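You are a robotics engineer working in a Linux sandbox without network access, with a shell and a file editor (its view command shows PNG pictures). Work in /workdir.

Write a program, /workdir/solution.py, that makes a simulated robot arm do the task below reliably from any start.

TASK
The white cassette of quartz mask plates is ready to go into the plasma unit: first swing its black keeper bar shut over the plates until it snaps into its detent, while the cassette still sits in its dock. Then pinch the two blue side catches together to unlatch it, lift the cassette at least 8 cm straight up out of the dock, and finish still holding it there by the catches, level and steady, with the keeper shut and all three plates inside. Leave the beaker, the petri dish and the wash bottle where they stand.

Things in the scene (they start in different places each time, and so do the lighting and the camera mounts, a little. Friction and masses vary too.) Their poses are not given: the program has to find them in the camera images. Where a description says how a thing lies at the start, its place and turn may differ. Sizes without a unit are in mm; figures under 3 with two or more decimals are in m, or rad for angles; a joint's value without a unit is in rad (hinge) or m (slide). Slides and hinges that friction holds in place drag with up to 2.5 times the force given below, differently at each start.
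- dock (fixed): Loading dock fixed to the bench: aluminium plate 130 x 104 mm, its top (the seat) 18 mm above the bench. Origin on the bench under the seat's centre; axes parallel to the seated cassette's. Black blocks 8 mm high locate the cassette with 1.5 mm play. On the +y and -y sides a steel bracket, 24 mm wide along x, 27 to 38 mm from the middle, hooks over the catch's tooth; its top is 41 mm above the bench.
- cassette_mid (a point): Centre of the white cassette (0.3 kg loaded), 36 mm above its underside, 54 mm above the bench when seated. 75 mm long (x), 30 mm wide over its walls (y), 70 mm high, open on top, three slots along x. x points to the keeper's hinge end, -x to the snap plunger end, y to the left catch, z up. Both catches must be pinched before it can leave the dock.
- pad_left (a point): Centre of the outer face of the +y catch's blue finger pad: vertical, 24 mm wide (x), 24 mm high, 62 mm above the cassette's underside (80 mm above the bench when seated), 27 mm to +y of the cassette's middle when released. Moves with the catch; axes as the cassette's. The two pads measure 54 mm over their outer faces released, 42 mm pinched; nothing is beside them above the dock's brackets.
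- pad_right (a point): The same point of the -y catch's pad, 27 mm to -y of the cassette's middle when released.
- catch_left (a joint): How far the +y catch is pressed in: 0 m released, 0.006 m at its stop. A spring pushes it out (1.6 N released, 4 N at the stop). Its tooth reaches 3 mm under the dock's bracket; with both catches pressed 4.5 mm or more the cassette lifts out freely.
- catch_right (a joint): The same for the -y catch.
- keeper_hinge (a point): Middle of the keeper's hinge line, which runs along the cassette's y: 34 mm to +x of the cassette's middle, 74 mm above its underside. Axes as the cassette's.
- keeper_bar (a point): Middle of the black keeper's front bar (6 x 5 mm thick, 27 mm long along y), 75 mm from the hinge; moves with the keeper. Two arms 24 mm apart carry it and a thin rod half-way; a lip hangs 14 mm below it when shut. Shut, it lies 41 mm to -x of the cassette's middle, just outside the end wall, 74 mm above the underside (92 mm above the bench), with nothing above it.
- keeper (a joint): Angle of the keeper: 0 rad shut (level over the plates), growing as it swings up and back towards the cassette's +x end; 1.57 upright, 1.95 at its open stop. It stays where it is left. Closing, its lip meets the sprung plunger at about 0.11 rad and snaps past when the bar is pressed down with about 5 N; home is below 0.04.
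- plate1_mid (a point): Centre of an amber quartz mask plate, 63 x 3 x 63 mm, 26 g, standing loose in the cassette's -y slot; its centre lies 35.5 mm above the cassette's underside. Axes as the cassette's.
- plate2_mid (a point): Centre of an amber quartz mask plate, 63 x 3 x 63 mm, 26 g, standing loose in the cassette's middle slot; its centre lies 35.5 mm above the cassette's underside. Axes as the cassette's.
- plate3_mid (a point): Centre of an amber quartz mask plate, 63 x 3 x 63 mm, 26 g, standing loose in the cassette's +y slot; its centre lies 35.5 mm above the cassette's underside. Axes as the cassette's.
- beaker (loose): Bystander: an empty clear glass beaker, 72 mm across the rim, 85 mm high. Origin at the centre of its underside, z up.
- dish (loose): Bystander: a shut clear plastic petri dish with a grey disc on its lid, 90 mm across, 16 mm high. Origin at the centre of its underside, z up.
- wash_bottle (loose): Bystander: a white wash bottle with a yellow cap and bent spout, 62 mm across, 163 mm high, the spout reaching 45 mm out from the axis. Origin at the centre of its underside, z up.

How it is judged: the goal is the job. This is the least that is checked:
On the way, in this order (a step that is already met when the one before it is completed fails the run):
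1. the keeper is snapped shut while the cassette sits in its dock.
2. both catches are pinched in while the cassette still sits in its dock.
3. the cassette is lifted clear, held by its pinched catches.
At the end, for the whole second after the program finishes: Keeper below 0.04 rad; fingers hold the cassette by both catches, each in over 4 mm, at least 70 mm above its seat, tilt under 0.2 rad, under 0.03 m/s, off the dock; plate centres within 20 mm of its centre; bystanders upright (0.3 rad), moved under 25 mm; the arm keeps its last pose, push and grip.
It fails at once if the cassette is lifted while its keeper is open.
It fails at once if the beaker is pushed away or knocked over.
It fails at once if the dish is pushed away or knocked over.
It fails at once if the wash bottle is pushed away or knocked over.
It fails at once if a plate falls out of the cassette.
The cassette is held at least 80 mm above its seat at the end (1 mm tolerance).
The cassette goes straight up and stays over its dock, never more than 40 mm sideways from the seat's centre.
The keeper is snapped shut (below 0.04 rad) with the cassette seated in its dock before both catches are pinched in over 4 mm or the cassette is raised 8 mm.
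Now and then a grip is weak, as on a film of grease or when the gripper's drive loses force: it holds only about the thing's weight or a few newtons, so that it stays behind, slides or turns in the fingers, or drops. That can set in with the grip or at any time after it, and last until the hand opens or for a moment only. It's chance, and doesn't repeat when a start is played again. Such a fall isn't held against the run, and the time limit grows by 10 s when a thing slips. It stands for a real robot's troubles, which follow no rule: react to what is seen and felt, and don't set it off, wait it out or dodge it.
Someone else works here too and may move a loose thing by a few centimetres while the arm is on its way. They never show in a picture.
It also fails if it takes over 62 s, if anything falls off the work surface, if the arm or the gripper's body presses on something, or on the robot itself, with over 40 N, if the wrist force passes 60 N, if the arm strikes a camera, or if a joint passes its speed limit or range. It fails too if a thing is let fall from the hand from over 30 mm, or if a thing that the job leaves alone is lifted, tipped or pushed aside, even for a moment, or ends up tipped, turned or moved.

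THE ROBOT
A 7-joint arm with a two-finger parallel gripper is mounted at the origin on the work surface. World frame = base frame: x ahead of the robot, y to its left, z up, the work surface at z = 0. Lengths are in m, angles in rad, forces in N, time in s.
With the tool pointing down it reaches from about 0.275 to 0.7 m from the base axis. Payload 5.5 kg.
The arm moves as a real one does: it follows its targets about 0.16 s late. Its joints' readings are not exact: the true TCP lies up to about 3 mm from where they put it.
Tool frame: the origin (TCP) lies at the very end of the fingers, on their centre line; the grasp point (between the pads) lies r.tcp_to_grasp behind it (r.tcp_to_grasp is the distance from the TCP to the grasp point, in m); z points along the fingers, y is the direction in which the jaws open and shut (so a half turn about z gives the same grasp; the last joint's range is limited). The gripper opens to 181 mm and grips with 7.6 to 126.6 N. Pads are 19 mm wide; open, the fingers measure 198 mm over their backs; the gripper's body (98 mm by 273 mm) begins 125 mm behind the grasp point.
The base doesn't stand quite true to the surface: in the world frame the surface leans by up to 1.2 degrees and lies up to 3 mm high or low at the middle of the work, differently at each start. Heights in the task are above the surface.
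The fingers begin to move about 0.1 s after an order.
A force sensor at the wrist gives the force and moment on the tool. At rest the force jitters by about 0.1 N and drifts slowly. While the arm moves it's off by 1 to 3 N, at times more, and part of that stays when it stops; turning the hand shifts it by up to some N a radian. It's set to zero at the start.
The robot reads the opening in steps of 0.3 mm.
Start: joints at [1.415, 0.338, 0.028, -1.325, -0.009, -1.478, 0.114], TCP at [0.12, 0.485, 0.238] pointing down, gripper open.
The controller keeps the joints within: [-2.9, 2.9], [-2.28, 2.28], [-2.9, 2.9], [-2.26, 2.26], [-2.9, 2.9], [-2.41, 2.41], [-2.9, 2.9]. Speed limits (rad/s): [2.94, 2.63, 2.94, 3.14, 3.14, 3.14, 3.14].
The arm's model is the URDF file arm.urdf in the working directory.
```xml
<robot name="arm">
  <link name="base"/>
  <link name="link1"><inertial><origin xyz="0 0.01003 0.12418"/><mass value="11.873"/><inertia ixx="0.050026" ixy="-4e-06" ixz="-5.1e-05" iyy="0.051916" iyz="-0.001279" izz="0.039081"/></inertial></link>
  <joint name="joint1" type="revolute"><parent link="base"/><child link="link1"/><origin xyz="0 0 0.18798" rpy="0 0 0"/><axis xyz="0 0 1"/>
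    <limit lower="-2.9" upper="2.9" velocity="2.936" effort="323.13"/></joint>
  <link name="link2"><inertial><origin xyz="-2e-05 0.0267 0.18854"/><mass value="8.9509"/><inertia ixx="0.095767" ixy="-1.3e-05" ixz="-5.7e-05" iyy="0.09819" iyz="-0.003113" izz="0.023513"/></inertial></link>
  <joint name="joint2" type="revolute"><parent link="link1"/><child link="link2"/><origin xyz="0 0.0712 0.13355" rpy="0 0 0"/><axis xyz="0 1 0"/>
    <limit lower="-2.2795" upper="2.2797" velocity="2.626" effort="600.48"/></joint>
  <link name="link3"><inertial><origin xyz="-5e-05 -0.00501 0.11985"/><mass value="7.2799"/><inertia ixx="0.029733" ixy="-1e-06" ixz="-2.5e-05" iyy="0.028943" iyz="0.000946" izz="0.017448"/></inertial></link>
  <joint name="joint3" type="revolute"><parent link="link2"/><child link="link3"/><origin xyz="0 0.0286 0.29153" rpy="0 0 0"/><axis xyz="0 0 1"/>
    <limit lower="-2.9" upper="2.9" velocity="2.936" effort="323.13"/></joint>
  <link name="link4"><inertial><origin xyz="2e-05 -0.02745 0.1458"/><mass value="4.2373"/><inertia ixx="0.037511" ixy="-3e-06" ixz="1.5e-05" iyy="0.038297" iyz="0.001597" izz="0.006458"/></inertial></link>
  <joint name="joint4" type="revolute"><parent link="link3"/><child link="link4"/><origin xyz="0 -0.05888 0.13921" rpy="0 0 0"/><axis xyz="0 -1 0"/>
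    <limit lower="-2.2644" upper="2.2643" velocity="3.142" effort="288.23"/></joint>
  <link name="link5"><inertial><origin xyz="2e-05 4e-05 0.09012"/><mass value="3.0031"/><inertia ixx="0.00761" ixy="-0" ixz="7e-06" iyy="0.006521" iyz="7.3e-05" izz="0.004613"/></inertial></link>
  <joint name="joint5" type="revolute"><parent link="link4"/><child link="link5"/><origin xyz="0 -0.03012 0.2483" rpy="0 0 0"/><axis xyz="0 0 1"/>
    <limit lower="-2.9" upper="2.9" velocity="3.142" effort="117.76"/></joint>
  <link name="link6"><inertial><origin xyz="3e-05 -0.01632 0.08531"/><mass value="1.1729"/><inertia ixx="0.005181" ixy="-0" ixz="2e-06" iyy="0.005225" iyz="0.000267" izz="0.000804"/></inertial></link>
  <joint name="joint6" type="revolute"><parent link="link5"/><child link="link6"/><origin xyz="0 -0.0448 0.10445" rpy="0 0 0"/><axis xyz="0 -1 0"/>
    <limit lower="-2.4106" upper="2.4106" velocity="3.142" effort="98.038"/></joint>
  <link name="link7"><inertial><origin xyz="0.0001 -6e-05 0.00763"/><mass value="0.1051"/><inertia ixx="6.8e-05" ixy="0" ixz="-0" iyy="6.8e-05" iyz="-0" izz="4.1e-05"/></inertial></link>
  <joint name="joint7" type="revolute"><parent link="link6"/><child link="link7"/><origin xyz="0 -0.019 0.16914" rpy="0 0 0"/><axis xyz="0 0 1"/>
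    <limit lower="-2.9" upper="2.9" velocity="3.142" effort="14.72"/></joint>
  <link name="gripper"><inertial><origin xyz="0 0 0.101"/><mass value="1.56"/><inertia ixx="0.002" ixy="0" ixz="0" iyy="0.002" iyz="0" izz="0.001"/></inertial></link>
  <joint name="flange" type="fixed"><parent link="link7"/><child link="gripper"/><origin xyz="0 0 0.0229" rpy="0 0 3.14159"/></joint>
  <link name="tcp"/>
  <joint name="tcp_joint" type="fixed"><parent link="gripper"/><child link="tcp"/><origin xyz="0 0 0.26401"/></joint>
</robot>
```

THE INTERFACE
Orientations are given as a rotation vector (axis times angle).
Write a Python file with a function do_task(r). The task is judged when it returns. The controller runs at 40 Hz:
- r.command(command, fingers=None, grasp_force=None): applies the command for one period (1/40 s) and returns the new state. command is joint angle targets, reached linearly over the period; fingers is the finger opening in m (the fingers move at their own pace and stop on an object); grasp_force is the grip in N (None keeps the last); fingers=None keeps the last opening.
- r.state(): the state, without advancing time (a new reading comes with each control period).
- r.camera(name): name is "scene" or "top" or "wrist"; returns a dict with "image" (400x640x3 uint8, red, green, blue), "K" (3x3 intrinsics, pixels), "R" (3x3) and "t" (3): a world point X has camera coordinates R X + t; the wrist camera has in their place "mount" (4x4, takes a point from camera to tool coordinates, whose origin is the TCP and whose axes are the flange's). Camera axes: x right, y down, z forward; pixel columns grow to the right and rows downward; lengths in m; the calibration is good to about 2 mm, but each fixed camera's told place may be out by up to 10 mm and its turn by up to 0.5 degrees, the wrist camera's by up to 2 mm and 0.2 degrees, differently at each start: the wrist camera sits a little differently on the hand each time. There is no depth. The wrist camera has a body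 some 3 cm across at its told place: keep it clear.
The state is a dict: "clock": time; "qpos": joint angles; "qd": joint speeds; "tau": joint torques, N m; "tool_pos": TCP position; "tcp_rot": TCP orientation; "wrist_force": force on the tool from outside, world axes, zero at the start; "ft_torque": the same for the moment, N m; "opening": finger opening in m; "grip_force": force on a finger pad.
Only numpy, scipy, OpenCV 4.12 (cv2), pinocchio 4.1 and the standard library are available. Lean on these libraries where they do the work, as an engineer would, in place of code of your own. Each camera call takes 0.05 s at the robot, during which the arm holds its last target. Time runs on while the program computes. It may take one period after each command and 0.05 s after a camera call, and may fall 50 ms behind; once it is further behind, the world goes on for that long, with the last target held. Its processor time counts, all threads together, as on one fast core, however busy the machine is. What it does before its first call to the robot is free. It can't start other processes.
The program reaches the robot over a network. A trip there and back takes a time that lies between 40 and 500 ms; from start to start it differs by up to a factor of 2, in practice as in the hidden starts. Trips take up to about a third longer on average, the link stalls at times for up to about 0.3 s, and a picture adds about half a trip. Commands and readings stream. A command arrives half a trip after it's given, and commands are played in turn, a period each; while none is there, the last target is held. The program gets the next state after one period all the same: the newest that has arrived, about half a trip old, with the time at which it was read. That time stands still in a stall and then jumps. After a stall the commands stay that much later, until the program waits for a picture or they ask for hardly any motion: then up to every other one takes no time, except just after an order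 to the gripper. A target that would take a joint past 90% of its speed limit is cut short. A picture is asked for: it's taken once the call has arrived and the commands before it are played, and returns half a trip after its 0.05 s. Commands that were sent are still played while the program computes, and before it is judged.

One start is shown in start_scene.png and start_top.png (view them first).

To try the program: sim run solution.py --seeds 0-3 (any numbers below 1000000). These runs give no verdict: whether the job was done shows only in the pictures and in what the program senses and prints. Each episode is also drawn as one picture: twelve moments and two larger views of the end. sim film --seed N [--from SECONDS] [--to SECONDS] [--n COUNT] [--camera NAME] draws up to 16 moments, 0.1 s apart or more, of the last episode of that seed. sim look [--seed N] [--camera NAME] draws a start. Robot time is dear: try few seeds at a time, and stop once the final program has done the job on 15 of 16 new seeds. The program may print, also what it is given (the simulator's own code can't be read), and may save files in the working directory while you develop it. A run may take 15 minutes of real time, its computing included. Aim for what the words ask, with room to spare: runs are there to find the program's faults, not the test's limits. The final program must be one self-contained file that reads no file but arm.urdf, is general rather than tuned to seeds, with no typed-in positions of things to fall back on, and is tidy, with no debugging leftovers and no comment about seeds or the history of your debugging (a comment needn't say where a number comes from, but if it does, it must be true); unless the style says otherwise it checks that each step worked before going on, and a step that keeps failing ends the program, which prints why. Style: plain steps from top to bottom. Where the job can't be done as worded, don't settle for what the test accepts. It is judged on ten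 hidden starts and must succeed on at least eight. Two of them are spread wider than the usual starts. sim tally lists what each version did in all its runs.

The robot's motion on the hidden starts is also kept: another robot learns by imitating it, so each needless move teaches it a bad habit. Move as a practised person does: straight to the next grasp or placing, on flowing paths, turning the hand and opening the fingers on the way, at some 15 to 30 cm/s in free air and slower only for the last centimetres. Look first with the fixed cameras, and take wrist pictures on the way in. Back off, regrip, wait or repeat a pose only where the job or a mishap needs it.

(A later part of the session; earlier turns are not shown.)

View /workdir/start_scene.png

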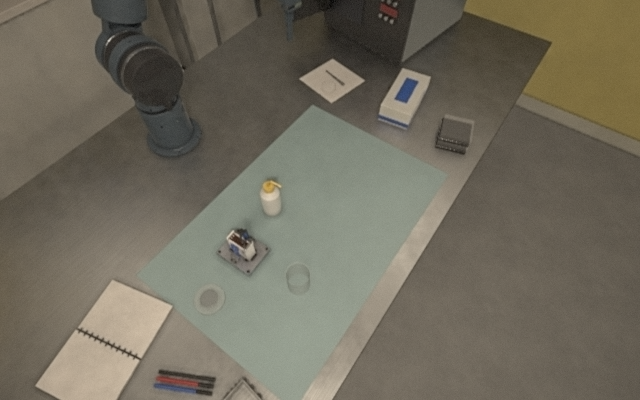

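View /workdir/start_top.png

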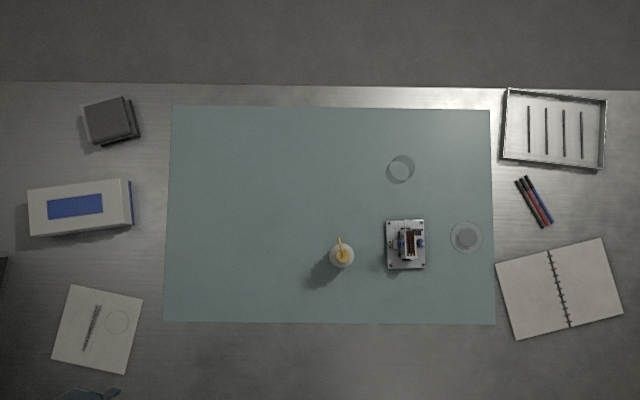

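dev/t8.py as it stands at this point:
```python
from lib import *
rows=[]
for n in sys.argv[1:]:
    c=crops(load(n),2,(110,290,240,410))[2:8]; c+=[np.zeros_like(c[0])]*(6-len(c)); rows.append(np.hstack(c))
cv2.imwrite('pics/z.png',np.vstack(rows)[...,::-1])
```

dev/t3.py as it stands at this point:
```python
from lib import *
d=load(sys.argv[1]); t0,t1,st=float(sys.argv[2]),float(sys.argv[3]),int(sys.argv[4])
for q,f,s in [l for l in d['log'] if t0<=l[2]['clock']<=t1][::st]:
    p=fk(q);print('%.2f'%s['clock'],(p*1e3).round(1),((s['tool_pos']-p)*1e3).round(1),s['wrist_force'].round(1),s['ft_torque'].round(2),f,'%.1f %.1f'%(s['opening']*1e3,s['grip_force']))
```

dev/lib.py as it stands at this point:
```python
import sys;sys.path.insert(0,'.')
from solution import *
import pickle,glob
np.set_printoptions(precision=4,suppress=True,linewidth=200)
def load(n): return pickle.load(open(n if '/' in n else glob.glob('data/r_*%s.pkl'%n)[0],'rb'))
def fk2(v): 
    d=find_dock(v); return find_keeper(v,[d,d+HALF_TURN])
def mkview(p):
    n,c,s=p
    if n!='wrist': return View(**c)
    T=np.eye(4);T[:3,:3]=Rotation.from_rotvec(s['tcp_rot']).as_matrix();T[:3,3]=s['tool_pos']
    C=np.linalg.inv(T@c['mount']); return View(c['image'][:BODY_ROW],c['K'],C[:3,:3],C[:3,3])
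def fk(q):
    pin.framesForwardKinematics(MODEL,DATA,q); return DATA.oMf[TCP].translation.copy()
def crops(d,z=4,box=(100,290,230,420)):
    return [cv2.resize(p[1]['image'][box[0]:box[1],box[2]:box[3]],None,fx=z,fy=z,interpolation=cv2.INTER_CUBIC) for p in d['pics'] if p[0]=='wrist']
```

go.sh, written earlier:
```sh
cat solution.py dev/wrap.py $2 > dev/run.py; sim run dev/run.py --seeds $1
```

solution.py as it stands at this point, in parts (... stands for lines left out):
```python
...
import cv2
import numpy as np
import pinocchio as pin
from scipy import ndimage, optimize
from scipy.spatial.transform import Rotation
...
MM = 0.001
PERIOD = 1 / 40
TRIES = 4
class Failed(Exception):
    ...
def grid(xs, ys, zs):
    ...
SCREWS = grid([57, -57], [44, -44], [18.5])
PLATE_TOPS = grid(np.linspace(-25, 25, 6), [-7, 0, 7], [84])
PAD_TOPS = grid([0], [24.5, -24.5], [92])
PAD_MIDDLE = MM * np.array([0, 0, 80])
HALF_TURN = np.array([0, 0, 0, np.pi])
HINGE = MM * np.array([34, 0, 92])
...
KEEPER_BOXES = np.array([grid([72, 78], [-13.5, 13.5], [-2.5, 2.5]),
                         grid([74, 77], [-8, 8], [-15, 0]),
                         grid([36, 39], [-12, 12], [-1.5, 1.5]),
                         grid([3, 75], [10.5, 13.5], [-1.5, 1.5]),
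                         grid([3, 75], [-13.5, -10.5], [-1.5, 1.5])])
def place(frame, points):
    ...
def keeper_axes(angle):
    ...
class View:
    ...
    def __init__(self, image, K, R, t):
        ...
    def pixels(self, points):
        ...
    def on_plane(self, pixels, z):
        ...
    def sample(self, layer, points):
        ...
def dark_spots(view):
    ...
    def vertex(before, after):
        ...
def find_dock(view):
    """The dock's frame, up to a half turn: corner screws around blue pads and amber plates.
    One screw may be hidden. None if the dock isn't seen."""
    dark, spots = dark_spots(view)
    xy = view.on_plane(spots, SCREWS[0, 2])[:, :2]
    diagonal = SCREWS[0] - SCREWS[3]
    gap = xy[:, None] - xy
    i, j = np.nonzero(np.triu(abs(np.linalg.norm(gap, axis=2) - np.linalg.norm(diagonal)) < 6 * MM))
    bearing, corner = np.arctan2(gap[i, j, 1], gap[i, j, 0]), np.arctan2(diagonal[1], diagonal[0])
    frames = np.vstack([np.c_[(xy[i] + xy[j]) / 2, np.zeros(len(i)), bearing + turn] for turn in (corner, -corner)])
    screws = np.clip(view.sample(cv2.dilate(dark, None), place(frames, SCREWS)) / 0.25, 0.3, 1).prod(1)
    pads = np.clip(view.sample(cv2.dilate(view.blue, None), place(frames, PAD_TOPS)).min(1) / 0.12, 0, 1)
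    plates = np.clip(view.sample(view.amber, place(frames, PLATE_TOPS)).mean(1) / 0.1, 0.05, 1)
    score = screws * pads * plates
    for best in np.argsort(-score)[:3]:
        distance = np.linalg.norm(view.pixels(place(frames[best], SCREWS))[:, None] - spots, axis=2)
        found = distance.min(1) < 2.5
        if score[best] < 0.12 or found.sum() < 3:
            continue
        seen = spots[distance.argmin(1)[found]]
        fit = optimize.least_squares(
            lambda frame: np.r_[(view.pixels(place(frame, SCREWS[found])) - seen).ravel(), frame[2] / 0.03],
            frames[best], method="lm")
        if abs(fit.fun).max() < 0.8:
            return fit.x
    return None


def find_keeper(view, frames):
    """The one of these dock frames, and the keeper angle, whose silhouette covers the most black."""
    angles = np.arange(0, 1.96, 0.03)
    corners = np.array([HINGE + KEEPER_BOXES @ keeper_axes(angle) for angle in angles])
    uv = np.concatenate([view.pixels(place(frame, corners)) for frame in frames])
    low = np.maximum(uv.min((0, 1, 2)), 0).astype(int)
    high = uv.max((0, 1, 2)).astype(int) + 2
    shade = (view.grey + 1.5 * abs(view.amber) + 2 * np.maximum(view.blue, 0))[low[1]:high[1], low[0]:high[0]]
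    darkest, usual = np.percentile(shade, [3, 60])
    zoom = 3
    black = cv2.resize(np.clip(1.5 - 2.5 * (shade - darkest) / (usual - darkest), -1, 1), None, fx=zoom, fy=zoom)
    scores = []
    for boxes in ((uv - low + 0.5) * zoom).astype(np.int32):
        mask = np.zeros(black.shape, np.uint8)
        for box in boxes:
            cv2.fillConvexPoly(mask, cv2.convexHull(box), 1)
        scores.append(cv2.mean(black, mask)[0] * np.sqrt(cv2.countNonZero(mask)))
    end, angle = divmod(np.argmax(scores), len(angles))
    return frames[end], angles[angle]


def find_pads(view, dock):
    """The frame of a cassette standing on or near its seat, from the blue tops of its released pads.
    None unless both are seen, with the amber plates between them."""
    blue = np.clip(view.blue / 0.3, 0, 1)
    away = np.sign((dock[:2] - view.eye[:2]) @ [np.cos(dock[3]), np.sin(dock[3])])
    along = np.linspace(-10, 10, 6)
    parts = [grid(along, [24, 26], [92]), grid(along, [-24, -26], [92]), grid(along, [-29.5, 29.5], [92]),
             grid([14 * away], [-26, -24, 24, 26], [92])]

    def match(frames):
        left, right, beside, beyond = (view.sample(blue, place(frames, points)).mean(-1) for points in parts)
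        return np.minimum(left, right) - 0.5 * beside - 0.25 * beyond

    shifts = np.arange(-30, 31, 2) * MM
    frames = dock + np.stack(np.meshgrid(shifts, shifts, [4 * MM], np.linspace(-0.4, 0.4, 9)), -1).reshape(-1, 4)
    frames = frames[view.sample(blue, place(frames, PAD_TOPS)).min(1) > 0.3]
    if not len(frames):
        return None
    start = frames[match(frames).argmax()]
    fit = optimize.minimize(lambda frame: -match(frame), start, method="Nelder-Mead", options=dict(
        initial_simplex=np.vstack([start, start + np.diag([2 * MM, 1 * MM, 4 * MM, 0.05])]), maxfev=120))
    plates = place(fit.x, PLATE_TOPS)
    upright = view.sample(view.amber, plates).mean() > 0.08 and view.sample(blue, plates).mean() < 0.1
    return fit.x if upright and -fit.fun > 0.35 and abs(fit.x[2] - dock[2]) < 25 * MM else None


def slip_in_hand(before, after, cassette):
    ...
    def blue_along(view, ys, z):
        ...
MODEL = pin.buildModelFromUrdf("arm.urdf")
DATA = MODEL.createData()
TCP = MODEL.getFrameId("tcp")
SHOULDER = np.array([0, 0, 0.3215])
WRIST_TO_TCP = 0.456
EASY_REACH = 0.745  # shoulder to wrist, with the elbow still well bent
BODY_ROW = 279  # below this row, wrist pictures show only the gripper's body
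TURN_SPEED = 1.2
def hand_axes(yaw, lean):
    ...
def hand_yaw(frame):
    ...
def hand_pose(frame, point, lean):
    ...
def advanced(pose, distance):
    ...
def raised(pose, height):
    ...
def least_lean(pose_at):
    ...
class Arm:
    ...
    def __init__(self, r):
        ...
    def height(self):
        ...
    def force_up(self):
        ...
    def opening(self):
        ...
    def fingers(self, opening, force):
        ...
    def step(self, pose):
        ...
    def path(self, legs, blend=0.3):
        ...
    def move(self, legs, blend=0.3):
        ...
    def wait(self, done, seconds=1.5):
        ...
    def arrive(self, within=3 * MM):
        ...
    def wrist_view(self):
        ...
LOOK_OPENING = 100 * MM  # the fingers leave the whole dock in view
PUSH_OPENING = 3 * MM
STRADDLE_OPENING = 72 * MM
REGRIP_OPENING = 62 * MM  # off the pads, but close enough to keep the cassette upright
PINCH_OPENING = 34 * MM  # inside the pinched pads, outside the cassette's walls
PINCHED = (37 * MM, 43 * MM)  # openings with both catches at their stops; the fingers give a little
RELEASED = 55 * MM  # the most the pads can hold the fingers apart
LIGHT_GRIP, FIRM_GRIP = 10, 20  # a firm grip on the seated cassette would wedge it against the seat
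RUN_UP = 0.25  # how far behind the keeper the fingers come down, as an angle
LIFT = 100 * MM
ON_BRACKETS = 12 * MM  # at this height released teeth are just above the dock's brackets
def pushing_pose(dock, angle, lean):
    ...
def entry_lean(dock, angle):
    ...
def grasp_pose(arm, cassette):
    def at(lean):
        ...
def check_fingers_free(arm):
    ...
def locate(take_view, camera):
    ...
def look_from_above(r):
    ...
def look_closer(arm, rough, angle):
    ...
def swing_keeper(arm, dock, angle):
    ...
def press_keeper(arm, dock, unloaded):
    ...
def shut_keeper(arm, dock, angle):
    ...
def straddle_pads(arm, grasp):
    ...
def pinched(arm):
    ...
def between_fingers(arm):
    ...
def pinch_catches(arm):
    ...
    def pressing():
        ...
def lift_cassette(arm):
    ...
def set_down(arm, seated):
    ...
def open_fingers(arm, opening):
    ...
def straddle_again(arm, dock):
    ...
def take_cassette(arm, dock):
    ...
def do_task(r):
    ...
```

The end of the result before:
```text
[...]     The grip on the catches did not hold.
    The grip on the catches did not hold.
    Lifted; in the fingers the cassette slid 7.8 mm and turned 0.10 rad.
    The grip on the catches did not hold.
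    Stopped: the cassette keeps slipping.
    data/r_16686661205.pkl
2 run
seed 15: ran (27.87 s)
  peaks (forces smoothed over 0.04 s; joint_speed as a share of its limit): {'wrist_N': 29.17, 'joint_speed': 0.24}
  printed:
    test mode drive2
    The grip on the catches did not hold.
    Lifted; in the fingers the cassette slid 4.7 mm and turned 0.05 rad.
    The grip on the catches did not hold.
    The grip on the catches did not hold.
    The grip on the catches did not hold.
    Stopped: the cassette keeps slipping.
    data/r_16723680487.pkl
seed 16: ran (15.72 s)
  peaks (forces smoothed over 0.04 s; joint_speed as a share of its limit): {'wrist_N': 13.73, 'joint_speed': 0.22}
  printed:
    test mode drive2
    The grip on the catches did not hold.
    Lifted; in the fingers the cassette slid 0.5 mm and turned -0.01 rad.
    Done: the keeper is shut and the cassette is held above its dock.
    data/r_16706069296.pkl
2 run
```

```bash
cd /workdir; python dev/t8.py 2826 1205 0487 9296; python dev/t3.py 1205 10.3 14 4;echo; python dev/t3.py 0487 10.3 13.3 4; echo;python dev/t3.py 9296 4.0 8.6 4
```

View /workdir/pics/z.png

```text
10.32 [592.6  -9.3  75.1] [-1.7  0.6 -7.2] [ 1.4  3.7 16.6] [ 0.94 -0.03 -0.02] None 41.0 10.0
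10.42 [592.7  -9.3  78.7] [ -2.2   0.5 -10.8] [ 5.2  1.5 10.8] [ 0.5  -1.42 -0.04] None 41.0 10.0
10.53 [592.5  -9.3  82.2] [ -3.4   0.4 -12.4] [ 2.6  2.5 -4.6] [ 0.77 -0.79 -0.02] None 40.4 10.0
10.62 [592.3  -9.3  85.7] [ -2.9   0.3 -13. ] [ 1.3  1.7 -3.5] [ 0.53 -0.16 -0.  ] None 40.4 10.0
10.71 [592.1  -9.3  89.5] [ -2.2   0.2 -13.7] [ 1.2  0.9 -3.4] [ 0.   -0.04 -0.03] None 40.4 10.0
10.82 [591.8  -9.3  97.9] [ -1.1   0.2 -16.4] [ 1.   0.9 -3.3] [-0.01 -0.01 -0.02] None 40.4 10.0
10.88 [591.5  -9.3 112.7] [ -0.4   0.2 -28.1] [ 1.1  0.8 -3.3] [-0.01 -0.05 -0.03] None 39.2 20.0
11.03 [591.2  -9.3 128.7] [ -0.3  -0.  -34.3] [ 0.   1.4 -3.4] [ 0.01  0.09 -0.03] None 40.7 7.9
11.12 [591.   -9.3 136.4] [  0.4  -0.1 -33.3] [ 0.9  0.4 -3.8] [ 0.   -0.05 -0.03] None 46.2 3.1
11.22 [590.9  -9.3 130.2] [ -0.   -0.4 -14.8] [ 1.5  0.9 -3.7] [ 0.01  0.02 -0.03] None 46.8 2.9
11.32 [590.7  -9.3 114.3] [ 1.5 -0.6 15.9] [ 1.1  0.3 -1. ] [-0.04 -0.   -0.02] None 47.1 2.9
11.43 [590.5  -9.3 100. ] [ 3.  -0.6 34.8] [ 0.5  0.6 -2.6] [ 0.01  0.07 -0.03] None 47.1 2.9
11.52 [590.4  -9.3  93.8] [ 5.1 -0.3 38.5] [ 1.4  0.5 -0.1] [-0.03 -0.11 -0.02] None 47.1 2.9
11.62 [590.4  -9.3  90.3] [ 3.9 -0.1 27.3] [ 0.7  0.2 -3.9] [-0.    0.07 -0.01] None 47.1 2.9
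11.71 [590.4  -9.3  86.8] [ 1.6 -0.1 19. ] [ 0.5  0.3 -4.2] [-0.04  0.05 -0.03] None 47.1 2.9
11.82 [590.4  -9.3  83.3] [ 0.4 -0.1 12.7] [ 1.   0.3 -4. ] [-0.02  0.03 -0.01] None 47.1 2.9
11.93 [590.4  -9.3  79.8] [ 0.6  0.  11.6] [ 1.3  0.6 -3.3] [-0.01 -0.01 -0.03] None 47.1 2.9
12.02 [590.4  -9.3  79.8] [0.8 0.1 8.6] [ 0.9  0.6 -3.3] [-0.02  0.   -0.01] None 47.1 2.9
12.12 [590.4  -9.3  79.8] [0.5 0.2 4.6] [ 1.1  0.7 -3.2] [-0.01 -0.01 -0.04] None 47.1 2.9
12.22 [590.4  -9.3  79.8] [-0.   0.2  1.4] [1.3 1.4 0.4] [ 0.05 -0.11 -0.02] None 47.1 2.6
12.32 [590.4  -9.3  79.8] [0.2 0.2 0.5] [1.  1.1 2.2] [-0.03 -0.01 -0.02] None 47.1 2.8
12.43 [590.4  -9.3  79.8] [0.3 0.2 0.4] [1.1 1.5 2.2] [ 0.07 -0.04 -0.03] None 48.0 2.4
12.53 [590.4  -9.3  79.8] [0.1 0.2 0.2] [ 1.2  1.7 -0.6] [ 0.18 -0.05 -0.03] None 59.3 0.4
12.62 [590.4  -9.3  79.8] [0.1 0.2 0.1] [ 1.2  1.7 -0.6] [ 0.18 -0.04 -0.02] None 61.7 0.4
12.72 [590.4  -9.3  79.8] [0.  0.2 0.1] [ 1.   1.5 -0.6] [ 0.16 -0.03 -0.03] None 62.0 0.4
12.82 [590.4  -9.3  79.8] [0.1 0.3 0.1] [2.2 5.  2.9] [ 1.24 -0.4  -0.03] None 53.2 2.2
12.92 [590.4  -9.3  79.8] [0.5 0.5 0.1] [ 2.5 12.3  9.1] [ 3.43 -0.49 -0.08] None 49.2 9.6
13.02 [590.4  -9.3  79.8] [0.5 0.5 0.1] [ 2.7 12.1  9.8] [ 3.41 -0.53 -0.08] None 48.9 9.7
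13.12 [590.4  -9.3  79.8] [0.5 0.5 0.1] [ 2.7 12.1  9.7] [ 3.42 -0.54 -0.08] None 48.9 9.7
13.22 [590.4  -9.3  79.8] [0.5 0.5 0.1] [ 2.8 12.1  9.8] [ 3.42 -0.53 -0.08] None 48.9 9.7
13.32 [590.4  -9.3  79.8] [0.5 0.5 0.1] [ 2.6 12.   9.8] [ 3.42 -0.53 -0.08] None 48.9 9.7
13.43 [590.4  -9.3  79.8] [0.5 0.5 0.1] [ 2.8 12.   9.8] [ 3.41 -0.53 -0.08] None 48.9 9.7
13.51 [590.4  -9.3  79.8] [0.5 0.5 0.1] [ 2.7 12.   9.8] [ 3.42 -0.52 -0.07] None 48.9 9.7
13.51 [590.4  -9.3  79.8] [0.5 0.5 0.1] [ 2.7 12.   9.8] [ 3.42 -0.52 -0.07] None 48.9 9.7
13.51 [590.4  -9.3  79.8] [0.5 0.5 0.1] [ 2.7 12.   9.8] [ 3.42 -0.52 -0.07] None 48.9 9.7

10.43 [460.6  29.8  66.9] [-0.1 -0.4 -0.2] [-4.5 -2.4 13.3] [-0.71  1.33  0.01] None 41.0 10.0
10.54 [460.8  29.8  67.7] [-0.4 -0.4 -1.1] [-4.5 -2.4 13.3] [-0.7   1.31  0.01] None 41.0 10.0
10.62 [461.8  29.9  70.7] [-1.3 -0.5 -4.1] [-4.5 -2.6 13.3] [-0.71  1.32  0.02] None 41.0 10.0
10.72 [462.7  30.   74.4] [-2.3 -0.6 -7.8] [-4.5 -2.5 13.3] [-0.7   1.31  0.02] None 41.0 10.0
10.83 [462.8  30.   78. ] [ -3.   -0.6 -11.4] [2.8 0.1 9.1] [ 0.18 -0.91 -0.02] None 40.7 10.0
10.94 [462.6  29.9  81.5] [ -4.7  -1.  -13.6] [ 0.9 -1.1 -3.1] [-0.24 -0.52 -0.01] None 40.4 10.0
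10.94 [462.4  29.9  85. ] [ -4.5  -1.  -17.1] [ 0.9 -1.1 -3.1] [-0.24 -0.52 -0.01] None 40.4 10.0
11.13 [462.2  29.9  88.8] [ -1.2  -0.6 -12.1] [ 0.  -0.4 -1.6] [ 0.01 -0.06 -0.02] None 40.4 10.0
11.23 [461.9  29.9  97.2] [  0.1  -0.4 -17.5] [ 0.2 -0.5 -1.8] [ 0.02 -0.06 -0.01] None 40.4 10.0
11.33 [461.6  29.9 112. ] [  0.1  -0.5 -29.9] [-0.1 -0.6 -2.3] [ 0.01 -0.   -0.03] None 40.4 10.0
11.43 [461.3  29.9 128. ] [  0.6  -0.6 -42.4] [ 0.4 -0.6 -2.9] [ 0.   -0.03 -0.01] None 38.9 20.0
11.53 [461.   29.8 144. ] [  0.4  -0.8 -52.8] [ 0.1 -0.1 -3.2] [-0.01 -0.04 -0.01] None 40.4 9.7
11.64 [460.9  29.8 151.6] [  0.2  -1.  -48.7] [-0.  -0.4 -2.8] [ 0.01 -0.02 -0.02] None 48.0 2.7
11.74 [460.8  29.8 145.4] [  0.7  -0.9 -27.4] [-0.  -0.5 -2.2] [ 0.02 -0.03 -0.01] None 50.8 2.2
11.83 [460.7  29.8 129.4] [ 0.9 -0.8  3.2] [ 0.2 -0.3 -1.7] [-0.   -0.02 -0.01] None 51.1 2.1
11.93 [460.6  29.8 111.6] [ 2.2 -0.6 34.8] [-0.3 -0.6 -0.3] [-0.02 -0.02 -0.01] None 51.1 2.1
12.02 [460.6  29.8  98.2] [ 3.  -0.1 51.6] [-1.2 -0.5 -1.4] [ 0.03  0.07 -0.02] None 51.1 2.1
12.13 [460.6  29.8  92.7] [ 5.9  0.7 52.4] [ 1.  -0.4  0.1] [ 0.02 -0.21 -0.01] None 51.1 2.1
12.23 [460.6  29.8  89.2] [ 4.5  0.7 40.2] [-0.  -0.6 -1.7] [-0.04  0.05 -0.02] None 51.1 2.1
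12.34 [460.6  29.8  85.7] [ 2.6  0.6 25.9] [-0.6 -0.2 -2.7] [-0.02 -0.02 -0.01] None 51.1 2.1
12.44 [460.6  29.8  82.2] [ 1.7  0.6 18.3] [ 0.1 -0.3 -2.9] [-0.   -0.02 -0.02] None 51.1 2.1
12.54 [460.6  29.8  79.6] [ 1.3  0.7 14.5] [-0.1 -0.8 -2.5] [-0.   -0.01 -0.02] None 51.1 2.1
12.63 [460.6  29.8  79.6] [ 1.2  0.7 10.5] [-0.1 -0.7 -2.1] [ 0.   -0.02 -0.03] None 51.1 2.1
12.74 [460.6  29.8  79.6] [0.9 0.7 6.2] [ 0.4 -0.2 -2. ] [-0.   -0.03 -0.  ] None 51.1 2.1
12.82 [460.6  29.8  79.6] [0.5 0.7 3.2] [ 0.3 -0.2 -2.9] [-0.01 -0.01 -0.02] None 51.1 2.1
12.94 [460.6  29.8  79.6] [-0.3  0.6  0.5] [-0.1 -0.4 -2.4] [-0.01 -0.01 -0.02] 0.062 51.1 2.1
13.03 [460.6  29.8  79.6] [-0.   0.7  0.2] [-0.2 -0.5  0.2] [-0.01  0.04  0.  ] None 51.1 2.0
13.14 [460.6  29.8  79.6] [0.1 0.7 0.1] [-0.1 -0.8  0.6] [-0.07 -0.01 -0.  ] None 53.5 1.4
13.24 [460.6  29.8  79.6] [-0.1  0.6  0.1] [-0.1 -0.9  0.1] [-0.15  0.04 -0.01] None 60.8 0.3

4.01 [652.4  43.  174.6] [-7.1  0.8 20.3] [0.1 0.2 0.7] [ 0.01 -0.1  -0.02] None 13.1 0.0
4.11 [651.9  43.1 163.2] [-3.   0.3 20.9] [-2.1 -0.1 -1.5] [-0.03  0.15 -0.02] None 4.3 0.0
4.21 [646.6  44.1 157.7] [ 7.  -0.3 18.9] [ 0.4 -0.1  1.5] [-0.02 -0.08 -0.  ] None 3.0 0.0
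4.31 [635.7  46.1 157.8] [15.8 -2.5  7. ] [-0.   0.3 -0.2] [ 0.02 -0.05 -0.02] None 3.0 0.0
4.42 [624.   48.3 158.8] [20.6 -5.5 -3.1] [-0.2 -0.  -1.1] [ 0.01 -0.05 -0.01] None 3.0 0.0
4.51 [612.5  50.5 161. ] [23.7 -8.1 -6.7] [-0.  -0.6 -0.4] [-0.06 -0.02 -0.  ] None 3.0 0.0
4.61 [600.9  52.6 161.6] [24.7 -8.9 -5.2] [-0.6 -1.  -1. ] [-0.05 -0.08  0.01] None 3.0 0.2
4.70 [589.9  54.7 158.4] [25.9 -9.1  0.6] [-0.4 -0.2  0.3] [-0.05 -0.09 -0.  ] None 3.0 0.1
4.81 [579.5  56.6 152.7] [24.4 -8.7  7.3] [0.4 0.3 0.7] [-0.02 -0.08 -0.01] None 3.0 0.1
4.91 [569.9  58.4 145.9] [23.3 -8.6 11.8] [-0.5 -0.1  0.1] [-0.01 -0.05 -0.02] None 3.0 0.1
5.01 [561.6  59.9 137.6] [21.  -8.3 15.2] [-0.5  0.1 -0.5] [-0.01 -0.04 -0.01] None 3.0 0.1
5.11 [555.8  61.  127.3] [17.1 -7.7 19. ] [-0.8  0.4  0.3] [ 0.01  0.   -0.  ] None 3.0 0.1
5.21 [552.   61.7 116.4] [12.7 -6.8 22.1] [-1.3  0.1  0.9] [-0.    0.04 -0.02] None 3.0 0.1
5.31 [550.4  62.  109.7] [ 8.1 -5.9 19.2] [-0.8  0.3 -0.1] [-0.01  0.01 -0.  ] None 3.0 0.1
5.41 [550.2  62.1 108.7] [ 3.8 -5.1 10. ] [-1.1 -0.4 -1.6] [-0.03  0.02 -0.02] None 3.0 0.0
5.51 [550.2  62.1 108.7] [ 1.2 -4.2  3.5] [-0.6 -0.  -0.7] [-0.04  0.04 -0.01] None 3.0 0.0
5.61 [550.2  62.1 108. ] [ 0.9 -3.1  2. ] [-0.8  0.1 -0.2] [-0.02  0.05 -0.01] None 3.0 0.1
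5.71 [550.2  62.1 107.1] [ 1.  -1.9  2.3] [-0.4  0.2  0.1] [ 0.    0.02 -0.01] None 3.0 0.1
5.81 [550.2  62.1 106.3] [ 0.8 -0.9  2.4] [-0.6 -0.  -0.1] [-0.03  0.01 -0.02] None 3.0 0.0
5.90 [550.2  62.1 105.6] [ 0.6 -0.5  2.4] [-0.6  0.4 -0.2] [-0.01  0.02 -0.02] None 3.0 0.0
6.01 [550.2  62.1 105.1] [ 0.5 -0.2  2.3] [-0.5  0.4 -0.2] [-0.02  0.05 -0.02] None 3.0 0.1
6.12 [550.2  62.1 104.6] [ 0.6 -0.1  2.4] [-0.6  0.3 -0. ] [-0.02  0.04 -0.01] None 3.0 0.1
6.22 [550.2  62.1 104.3] [0.6 0.  2.4] [-0.7  0.2  0.1] [-0.02  0.04 -0.01] None 3.0 0.1
6.31 [550.2  62.1 104. ] [0.7 0.1 2.4] [-0.8  0.2  0.1] [-0.02  0.08 -0.02] None 3.0 0.1
6.37 [550.2  62.1 103.4] [0.6 0.1 2.5] [-0.8  0.1  0.3] [-0.02  0.07 -0.02] None 3.0 0.1
6.51 [550.2  62.1 103. ] [0.2 0.1 1.4] [-0.3  0.2  0.1] [ 0.01 -0.   -0.02] None 3.0 0.0
6.61 [550.2  62.1 101.6] [0.1 0.  2.2] [-0.4  0.4  1.2] [ 0.03 -0.04 -0.01] None 3.0 0.7
6.71 [550.2  62.1 101.1] [0.1 0.  2.4] [-1.3  0.6  4.3] [ 0.06  0.29 -0.01] None 3.0 2.2
6.81 [550.2  62.1 100.4] [0.  0.1 2.2] [-1.9  0.7  4.6] [ 0.14  0.48 -0.01] None 3.0 2.3
6.91 [550.2  62.1  99.4] [-0.1  0.   2.3] [-1.7  0.7  3.1] [ 0.13  0.37 -0.01] None 3.0 1.4
7.01 [550.2  62.1  98.6] [-0.1  0.1  2.3] [-1.7  0.5  2.7] [ 0.07  0.41 -0.01] None 3.0 1.3
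7.11 [550.2  62.1  97.8] [-0.1  0.1  2.1] [-1.3  0.1  1.1] [-0.01  0.26 -0.02] None 3.0 0.6
7.21 [550.2  62.1  97.4] [-0.1  0.1  1.5] [-0.8 -0.1  0.2] [-0.03  0.08 -0.  ] None 3.0 0.1
7.31 [550.2  62.1  97. ] [0.  0.1 1.1] [-0.3 -0.2 -0.3] [-0.    0.01  0.01] None 3.0 0.0
7.41 [550.2  62.1  96.6] [-0.   0.1  1. ] [-0.7  0.  -0.4] [-0.    0.02 -0.01] None 3.0 0.0
7.51 [550.2  62.1  96.2] [0.  0.1 1. ] [-0.6  0.2  0. ] [-0.    0.03 -0.02] None 3.0 0.0
7.61 [550.2  62.1  95.8] [0.  0.1 1. ] [-0.6 -0.1  0.1] [-0.01  0.03 -0.  ] None 3.0 0.0
7.71 [550.2  62.1  95.4] [0.  0.2 1. ] [-0.4  0.  -0.1] [-0.03  0.03 -0.01] None 3.0 0.0
7.80 [550.2  62.1  95. ] [-0.   0.2  1.1] [-0.6 -0.  -0.1] [-0.    0.03 -0.01] None 3.0 0.0
7.91 [550.2  62.1  94.6] [0.  0.2 1.1] [-0.8  0.   3.8] [-0.03  0.19 -0.01] None 3.0 2.0
7.94 [550.2  62.1  96. ] [ 0.   0.2 -0.4] [-1.1  0.   4.8] [-0.03  0.27 -0.01] None 3.0 2.4
8.11 [550.4  62.  103.6] [-0.1  0.2 -8.4] [-2.   0.1  9.1] [-0.01  0.53 -0.01] 0.07200000000000001 3.0 4.6
8.21 [553.8  61.4 111.3] [ -3.6   0.8 -16.2] [-2.4  0.2 10. ] [ 0.01  0.61 -0.01] None 3.0 5.0
8.31 [562.5  59.8 112.9] [-12.3   2.5 -17.8] [-2.4  0.4 10. ] [ 0.01  0.6  -0.02] None 3.0 5.0
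8.42 [572.4  57.9 113.1] [-25.1   3.6 -17.6] [-1.1  0.2  2.7] [ 0.1  -0.1  -0.01] None 4.6 1.8
8.51 [582.   56.1 113.2] [-34.9   5.3 -12.8] [-2.   0.1 -1.3] [-0.02  0.16 -0.02] None 19.8 0.0
```

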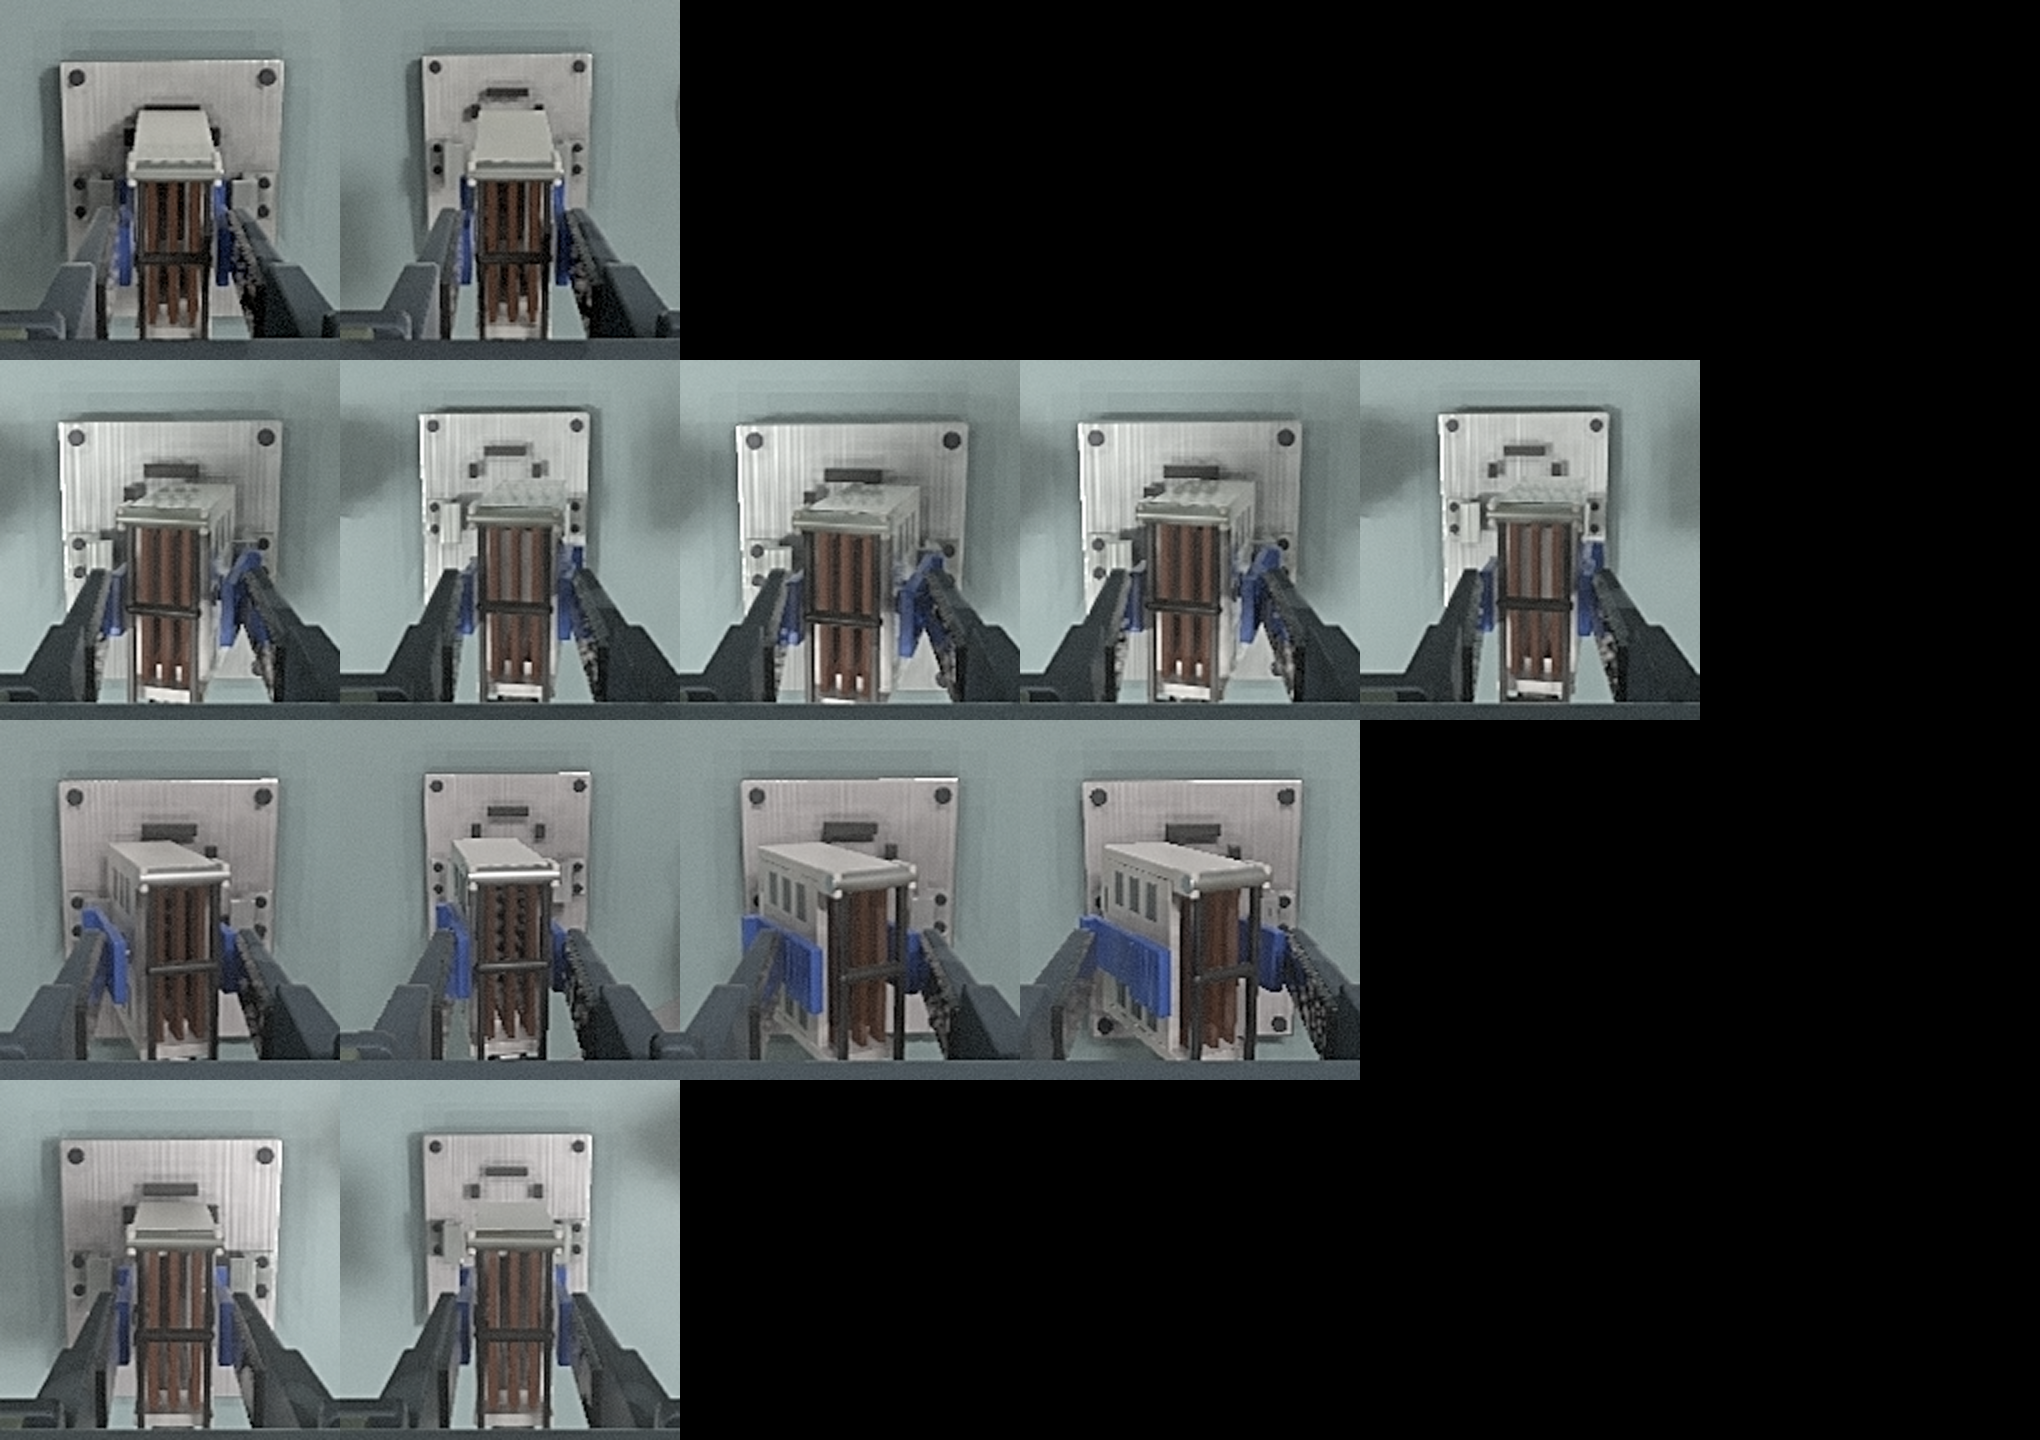

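```bash
cd /workdir; cat > dev/t10.py <<'E'
from lib import *
def toolview(p):
    c=p[1];C=np.linalg.inv(c['mount']); return View(c['image'][:BODY_ROW],c['K'],C[:3,:3],C[:3,3])
def finger_offset(view,opening):
    ys=np.arange(-6,24,0.1)+opening/2/MM
    zs=np.linspace(-30,-6,13)
    grey=cv2.GaussianBlur(view.grey,(0,0),0.8)
    edges=[np.maximum(np.diff(view.sample(grey,grid([9.5],side*ys,zs)).reshape(len(ys),-1),axis=0),0) for side in(1,-1)]
    match=sum(np.correlate(a,b,'same') for a,b in zip(edges[0].T,edges[1].T))
    return (match.argmax()-len(match)//2)*0.05, match.max()
def padmid(view):
    ys=np.arange(-30,30,.1); b=view.sample(view.amber,grid(np.linspace(5,22,8),ys,[-16.5])).reshape(len(ys),-1).mean(1)
    w=np.clip(b-0.1,0,None); return (w@ys)/w.sum()
for f in sorted(glob.glob('data/r_*'))[2:]:
    d=load(f);P=[p for p in d['pics'] if p[0]=='wrist']
    pin_=[p for p in P if 0.039<p[2]['opening']<0.042]
    s=pin_[0][2] if pin_ else None
    print(f[-8:-4],np.round(finger_offset(toolview(P[0]),P[0][2]['opening']),2), round(P[0][2]['opening'],3),*( [round(padmid(toolview(pin_[0])),2),(Rotation.from_rotvec(s['tcp_rot']).inv().apply(s['wrist_force'])).round(1)] if pin_ else []))
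E
python dev/t10.py
```

```text
7366 [0.05 0.65] 0.1 -1.19 [ -0.2   1.9 -13.4]
8847 [-1.7   0.58] 0.1 -1.2 [ -0.6  -0.7 -12.5]
7666 [0.1  0.09] 0.1 -0.79 [ -0.7  -2.  -15.8]
6548 [0.2  0.78] 0.1 -0.17 [ -1.3  -0.8 -14.4]
1520 [0.05 0.8 ] 0.1 -0.67 [ -1.    2.7 -12.8]
5269 [-0.3   0.24] 0.1 -0.18 [  0.8   0.4 -13.1]
9247 [0.2  0.78] 0.1 -0.1 [ -1.1  -0.3 -15.6]
3109 [1.   0.25] 0.1 0.15 [ -1.3  -0.1 -13.7]
6326 [-4.5   0.09] 0.1 -0.05 [ -2.3  -0.5 -14.7]
8304 [-1.15  0.68] 0.1 -0.8 [ -0.9  -2.3 -15.1]
7434 [-1.6   0.31] 0.1 -1.81 [-1.6  0.6 -6.6]
6467 [0.5 0.7] 0.1 0.22 [ -1.    1.1 -16.2]
3588 [-5.15  0.15] 0.1 -0.43 [ -3.   -1.4 -15. ]
8291 [0.8  0.48] 0.1 1.51 [  1.3  -3.6 -11.9]
6301 [-5.15  0.15] 0.1 -0.43 [ -3.   -1.4 -15. ]
0554 [-1.    0.12] 0.1 -0.25 [ -0.7  -2.7 -12.7]
5641 [-7.45  0.08] 0.1 -2.37 [ -2.2   5.2 -13.5]
1924 [-0.5   0.41] 0.1 -1.25 [ -0.5   2.6 -12.3]
9982 [-1.    0.29] 0.1 -1.65 [ -2.4  -2.6 -14.8]
2826 [-5.15  0.15] 0.1 -1.18 [ -3.4   0.7 -14.8]
1205 [0.85 0.48] 0.1 1.19 [  0.2  -3.9 -16.6]
9296 [-1.    0.29] 0.1 -0.73 [ -2.1  -3.  -13.8]
0487 [-7.45  0.08] 0.1 -2.65 [ -2.6   4.5 -13.4]
```

```bash
cd /workdir; cat > dev/probe2.py <<'E'
import pickle,time
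def do_task(r):
    pickle.dump({'top':r.camera('top')},open('data/p2_%d.pkl'%time.time_ns(),'wb'))
E
sim run dev/probe2.py --seeds 200-239 | tail -1
cat > dev/t11.py <<'E'
from lib import *
import solution as S, inspect
src=inspect.getsource(S.find_keeper).replace("return frames[end], angles[angle]","return frames[end], angles[angle], np.sort(np.reshape(scores,(2,-1)).max(1))/3")
exec(src)
src=inspect.getsource(S.find_dock).replace("return fit.x","return fit.x,score[best],found.sum(),abs(fit.fun).max(),score[np.linalg.norm(frames[:,:2]-fit.x[:2],axis=1)>.03].max()")
exec(src)
ims=[]
for f in sorted(glob.glob('data/p2_*')):
    c=load(f)['top'];v=View(**c);o=find_dock(v)
    if o is None: print('NONE');continue
    d,a,sc=find_keeper(v,[o[0],o[0]+HALF_TURN]);d[3]=(d[3]+np.pi)%(2*np.pi)-np.pi
    print(d.round(3),'r %.2f'%np.hypot(*d[:2]),round(a,2),sc.round(1),np.round(o[1:],2))
E
python dev/t11.py
```

```bash
cd /workdir; sh dev/go.sh 20-27 | grep -v drawn
```

```text
40 run
[ 0.568 -0.014 -0.    -0.319] r 0.57 1.47 [1.3 4.8] [0.87 4.   0.16 0.01]
[ 0.606  0.013 -0.008  0.109] r 0.61 1.56 [2.2 3.1] [1.   4.   0.27 0.01]
[ 0.612  0.097  0.    -0.385] r 0.62 1.47 [3.4 6. ] [1.   4.   0.13 0.02]
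[ 0.451 -0.083 -0.002  0.225] r 0.46 1.44 [3.3 6.5] [1.   4.   0.15 0.01]
[ 0.639  0.027 -0.001 -0.37 ] r 0.64 1.05 [1.7 3.3] [1.   4.   0.05 0.01]
[ 0.559  0.062 -0.003 -0.333] r 0.56 1.65 [0.9 3.4] [1.   4.   0.12 0.01]
[ 0.583  0.049 -0.     0.094] r 0.59 1.17 [1.1 4.6] [0.91 4.   0.03 0.01]
[ 0.535 -0.126 -0.009 -0.212] r 0.55 1.47 [3.9 4.1] [0.92 4.   0.3  0.01]
[ 0.512  0.045 -0.004 -0.59 ] r 0.51 1.65 [2.2 4.8] [0.95 4.   0.12 0.01]
[ 0.619 -0.034 -0.008  0.052] r 0.62 1.62 [-1.5  4.4] [1.   4.   0.28 0.01]
[ 0.498 -0.014 -0.     0.141] r 0.50 1.17 [2.2 3.9] [1.   4.   0.1  0.01]
[ 0.622  0.077 -0.004  0.171] r 0.63 1.83 [-1.2  5.1] [0.87 4.   0.15 0.01]
[ 0.563 -0.132  0.001  0.337] r 0.58 1.29 [3.8 5.3] [0.73 4.   0.17 0.  ]
[ 0.562 -0.118 -0.002  0.481] r 0.57 1.83 [0.3 5.5] [0.93 4.   0.1  0.01]
[ 0.572  0.079 -0.001 -0.116] r 0.58 1.35 [3.  5.5] [0.5  4.   0.08 0.01]
[ 0.65  -0.185 -0.001  0.421] r 0.68 1.32 [3.5 4.4] [1.   4.   0.1  0.01]
[ 0.652  0.099 -0.005  0.192] r 0.66 1.68 [1.3 3. ] [1.   4.   0.17 0.01]
[0.486 0.121 0.003 0.118] r 0.50 1.62 [0.8 6.1] [1.   4.   0.15 0.  ]
[0.551 0.019 0.002 0.161] r 0.55 1.68 [1.4 4. ] [1.   4.   0.07 0.01]
[ 0.66   0.015 -0.011  0.592] r 0.66 1.65 [3.  6.4] [0.2  4.   0.37 0.01]
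[ 0.596 -0.051 -0.005  0.201] r 0.60 1.62 [1.7 4.8] [0.63 4.   0.17 0.  ]
[ 0.626 -0.074 -0.005  0.502] r 0.63 1.41 [4.9 6.2] [0.8  4.   0.26 0.02]
[ 0.532  0.174 -0.008  0.448] r 0.56 1.38 [4.2 6.6] [0.27 4.   0.27 0.01]
[ 0.508  0.089 -0.003 -0.228] r 0.52 1.47 [1.8 4.7] [0.96 4.   0.1  0.01]
[ 0.637 -0.05  -0.004 -0.334] r 0.64 1.41 [2.5 3.7] [1.   4.   0.14 0.01]
[ 0.582 -0.106 -0.008 -0.463] r 0.59 1.65 [1.6 5.1] [0.89 4.   0.28 0.01]
[ 0.618  0.165 -0.003  0.396] r 0.64 1.26 [3.7 6.7] [0.4  4.   0.12 0.01]
[ 0.42  -0.107 -0.003 -0.159] r 0.43 1.74 [0.4 3.8] [0.82 4.   0.14 0.  ]
[ 0.521 -0.12   0.    -0.27 ] r 0.53 1.41 [4.3 6.1] [0.62 4.   0.1  0.01]
[ 0.579  0.205 -0.    -0.237] r 0.61 1.65 [1.5 2.3] [0.92 4.   0.13 0.01]
[ 0.622  0.184 -0.002 -0.112] r 0.65 1.47 [4.2 4.3] [0.82 4.   0.08 0.01]
[ 0.434 -0.111 -0.008  0.59 ] r 0.45 1.71 [1.4 5. ] [1.   4.   0.27 0.01]
[ 0.503  0.016 -0.003 -0.282] r 0.50 1.8 [0.  4.1] [1.   4.   0.09 0.  ]
[ 0.545 -0.022 -0.003 -0.063] r 0.55 1.56 [0.1 4.7] [1.   4.   0.13 0.01]
[ 0.602  0.089 -0.004 -0.248] r 0.61 0.9 [2.7 3.6] [0.93 4.   0.12 0.01]
[ 0.655 -0.168  0.002 -0.478] r 0.68 1.56 [0.3 4. ] [1.   4.   0.09 0.  ]
[ 0.497 -0.039 -0.008  0.282] r 0.50 1.38 [1.8 3.3] [1.   4.   0.25 0.01]
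[ 0.488 -0.189 -0.003  0.346] r 0.52 1.53 [4.6 6.7] [1.   4.   0.14 0.01]
[ 0.622 -0.016 -0.002  0.109] r 0.62 1.17 [1.6 5. ] [1.   4.   0.07 0.  ]
[ 0.534 -0.113  0.005 -0.117] r 0.55 1.08 [2.9 4.9] [1.   4.   0.16 0.02]
```

```text
seed 20: ran (12.28 s, 0.12 s of it while the program computed)
  peaks (forces smoothed over 0.04 s; joint_speed as a share of its limit): {'wrist_N': 13.31, 'joint_speed': 0.22}
  printed:
    Lifted; in the fingers the cassette slid 0.0 mm and turned 0.01 rad.
    Done: the keeper is shut and the cassette is held above its dock.
    data/r_16892189100.pkl
seed 21: ran (12.89 s, 0.07 s of it while the program computed)
  peaks (forces smoothed over 0.04 s; joint_speed as a share of its limit): {'wrist_N': 14.24, 'joint_speed': 0.22}
  printed:
    Lifted; in the fingers the cassette slid 1.0 mm and turned 0.01 rad.
    Done: the keeper is shut and the cassette is held above its dock.
    data/r_16894494822.pkl
seed 22: ran (12.99 s, 0.27 s of it while the program computed)
  peaks (forces smoothed over 0.04 s; joint_speed as a share of its limit): {'wrist_N': 14.93, 'joint_speed': 0.26}
  printed:
    Lifted; in the fingers the cassette slid 0.0 mm and turned 0.05 rad.
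    Done: the keeper is shut and the cassette is held above its dock.
    data/r_16891538298.pkl
seed 23: ran (12.78 s, 0.05 s of it while the program computed)
  peaks (forces smoothed over 0.04 s; joint_speed as a share of its limit): {'wrist_N': 16.71, 'joint_speed': 0.21}
  printed:
    Lifted; in the fingers the cassette slid 2.5 mm and turned -0.00 rad.
    Done: the keeper is shut and the cassette is held above its dock.
    data/r_16893892887.pkl
seed 24: stopped at 11.74 s: the force at the wrist passed 60 N (11.74 s)
  peaks (forces smoothed over 0.04 s; joint_speed as a share of its limit): {'wrist_N': 61.06, 'joint_speed': 0.23}
  printed:
    The keeper did not snap home; looking again.
    data/r_16916285517.pkl
seed 25: ran (12.96 s)
  peaks (forces smoothed over 0.04 s; joint_speed as a share of its limit): {'wrist_N': 12.71, 'joint_speed': 0.24}
  printed:
    Lifted; in the fingers the cassette slid 0.5 mm and turned 0.03 rad.
    Done: the keeper is shut and the cassette is held above its dock.
    data/r_16911936559.pkl
seed 26: ran (12.15 s, 0.12 s of it while the program computed)
  peaks (forces smoothed over 0.04 s; joint_speed as a share of its limit): {'wrist_N': 14.49, 'joint_speed': 0.26}
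  printed:
    Lifted; in the fingers the cassette slid 1.0 mm and turned 0.03 rad.
    Done: the keeper is shut and the cassette is held above its dock.
    data/r_16919523089.pkl
seed 27: ran (6.19 s, 0.07 s of it while the program computed)
  peaks (forces smoothed over 0.04 s; joint_speed as a share of its limit): {'wrist_N': 60.05, 'joint_speed': 0.27}
  printed:
    Stopped: the fingers ran into something.
    data/r_16914092981.pkl
8 run
```

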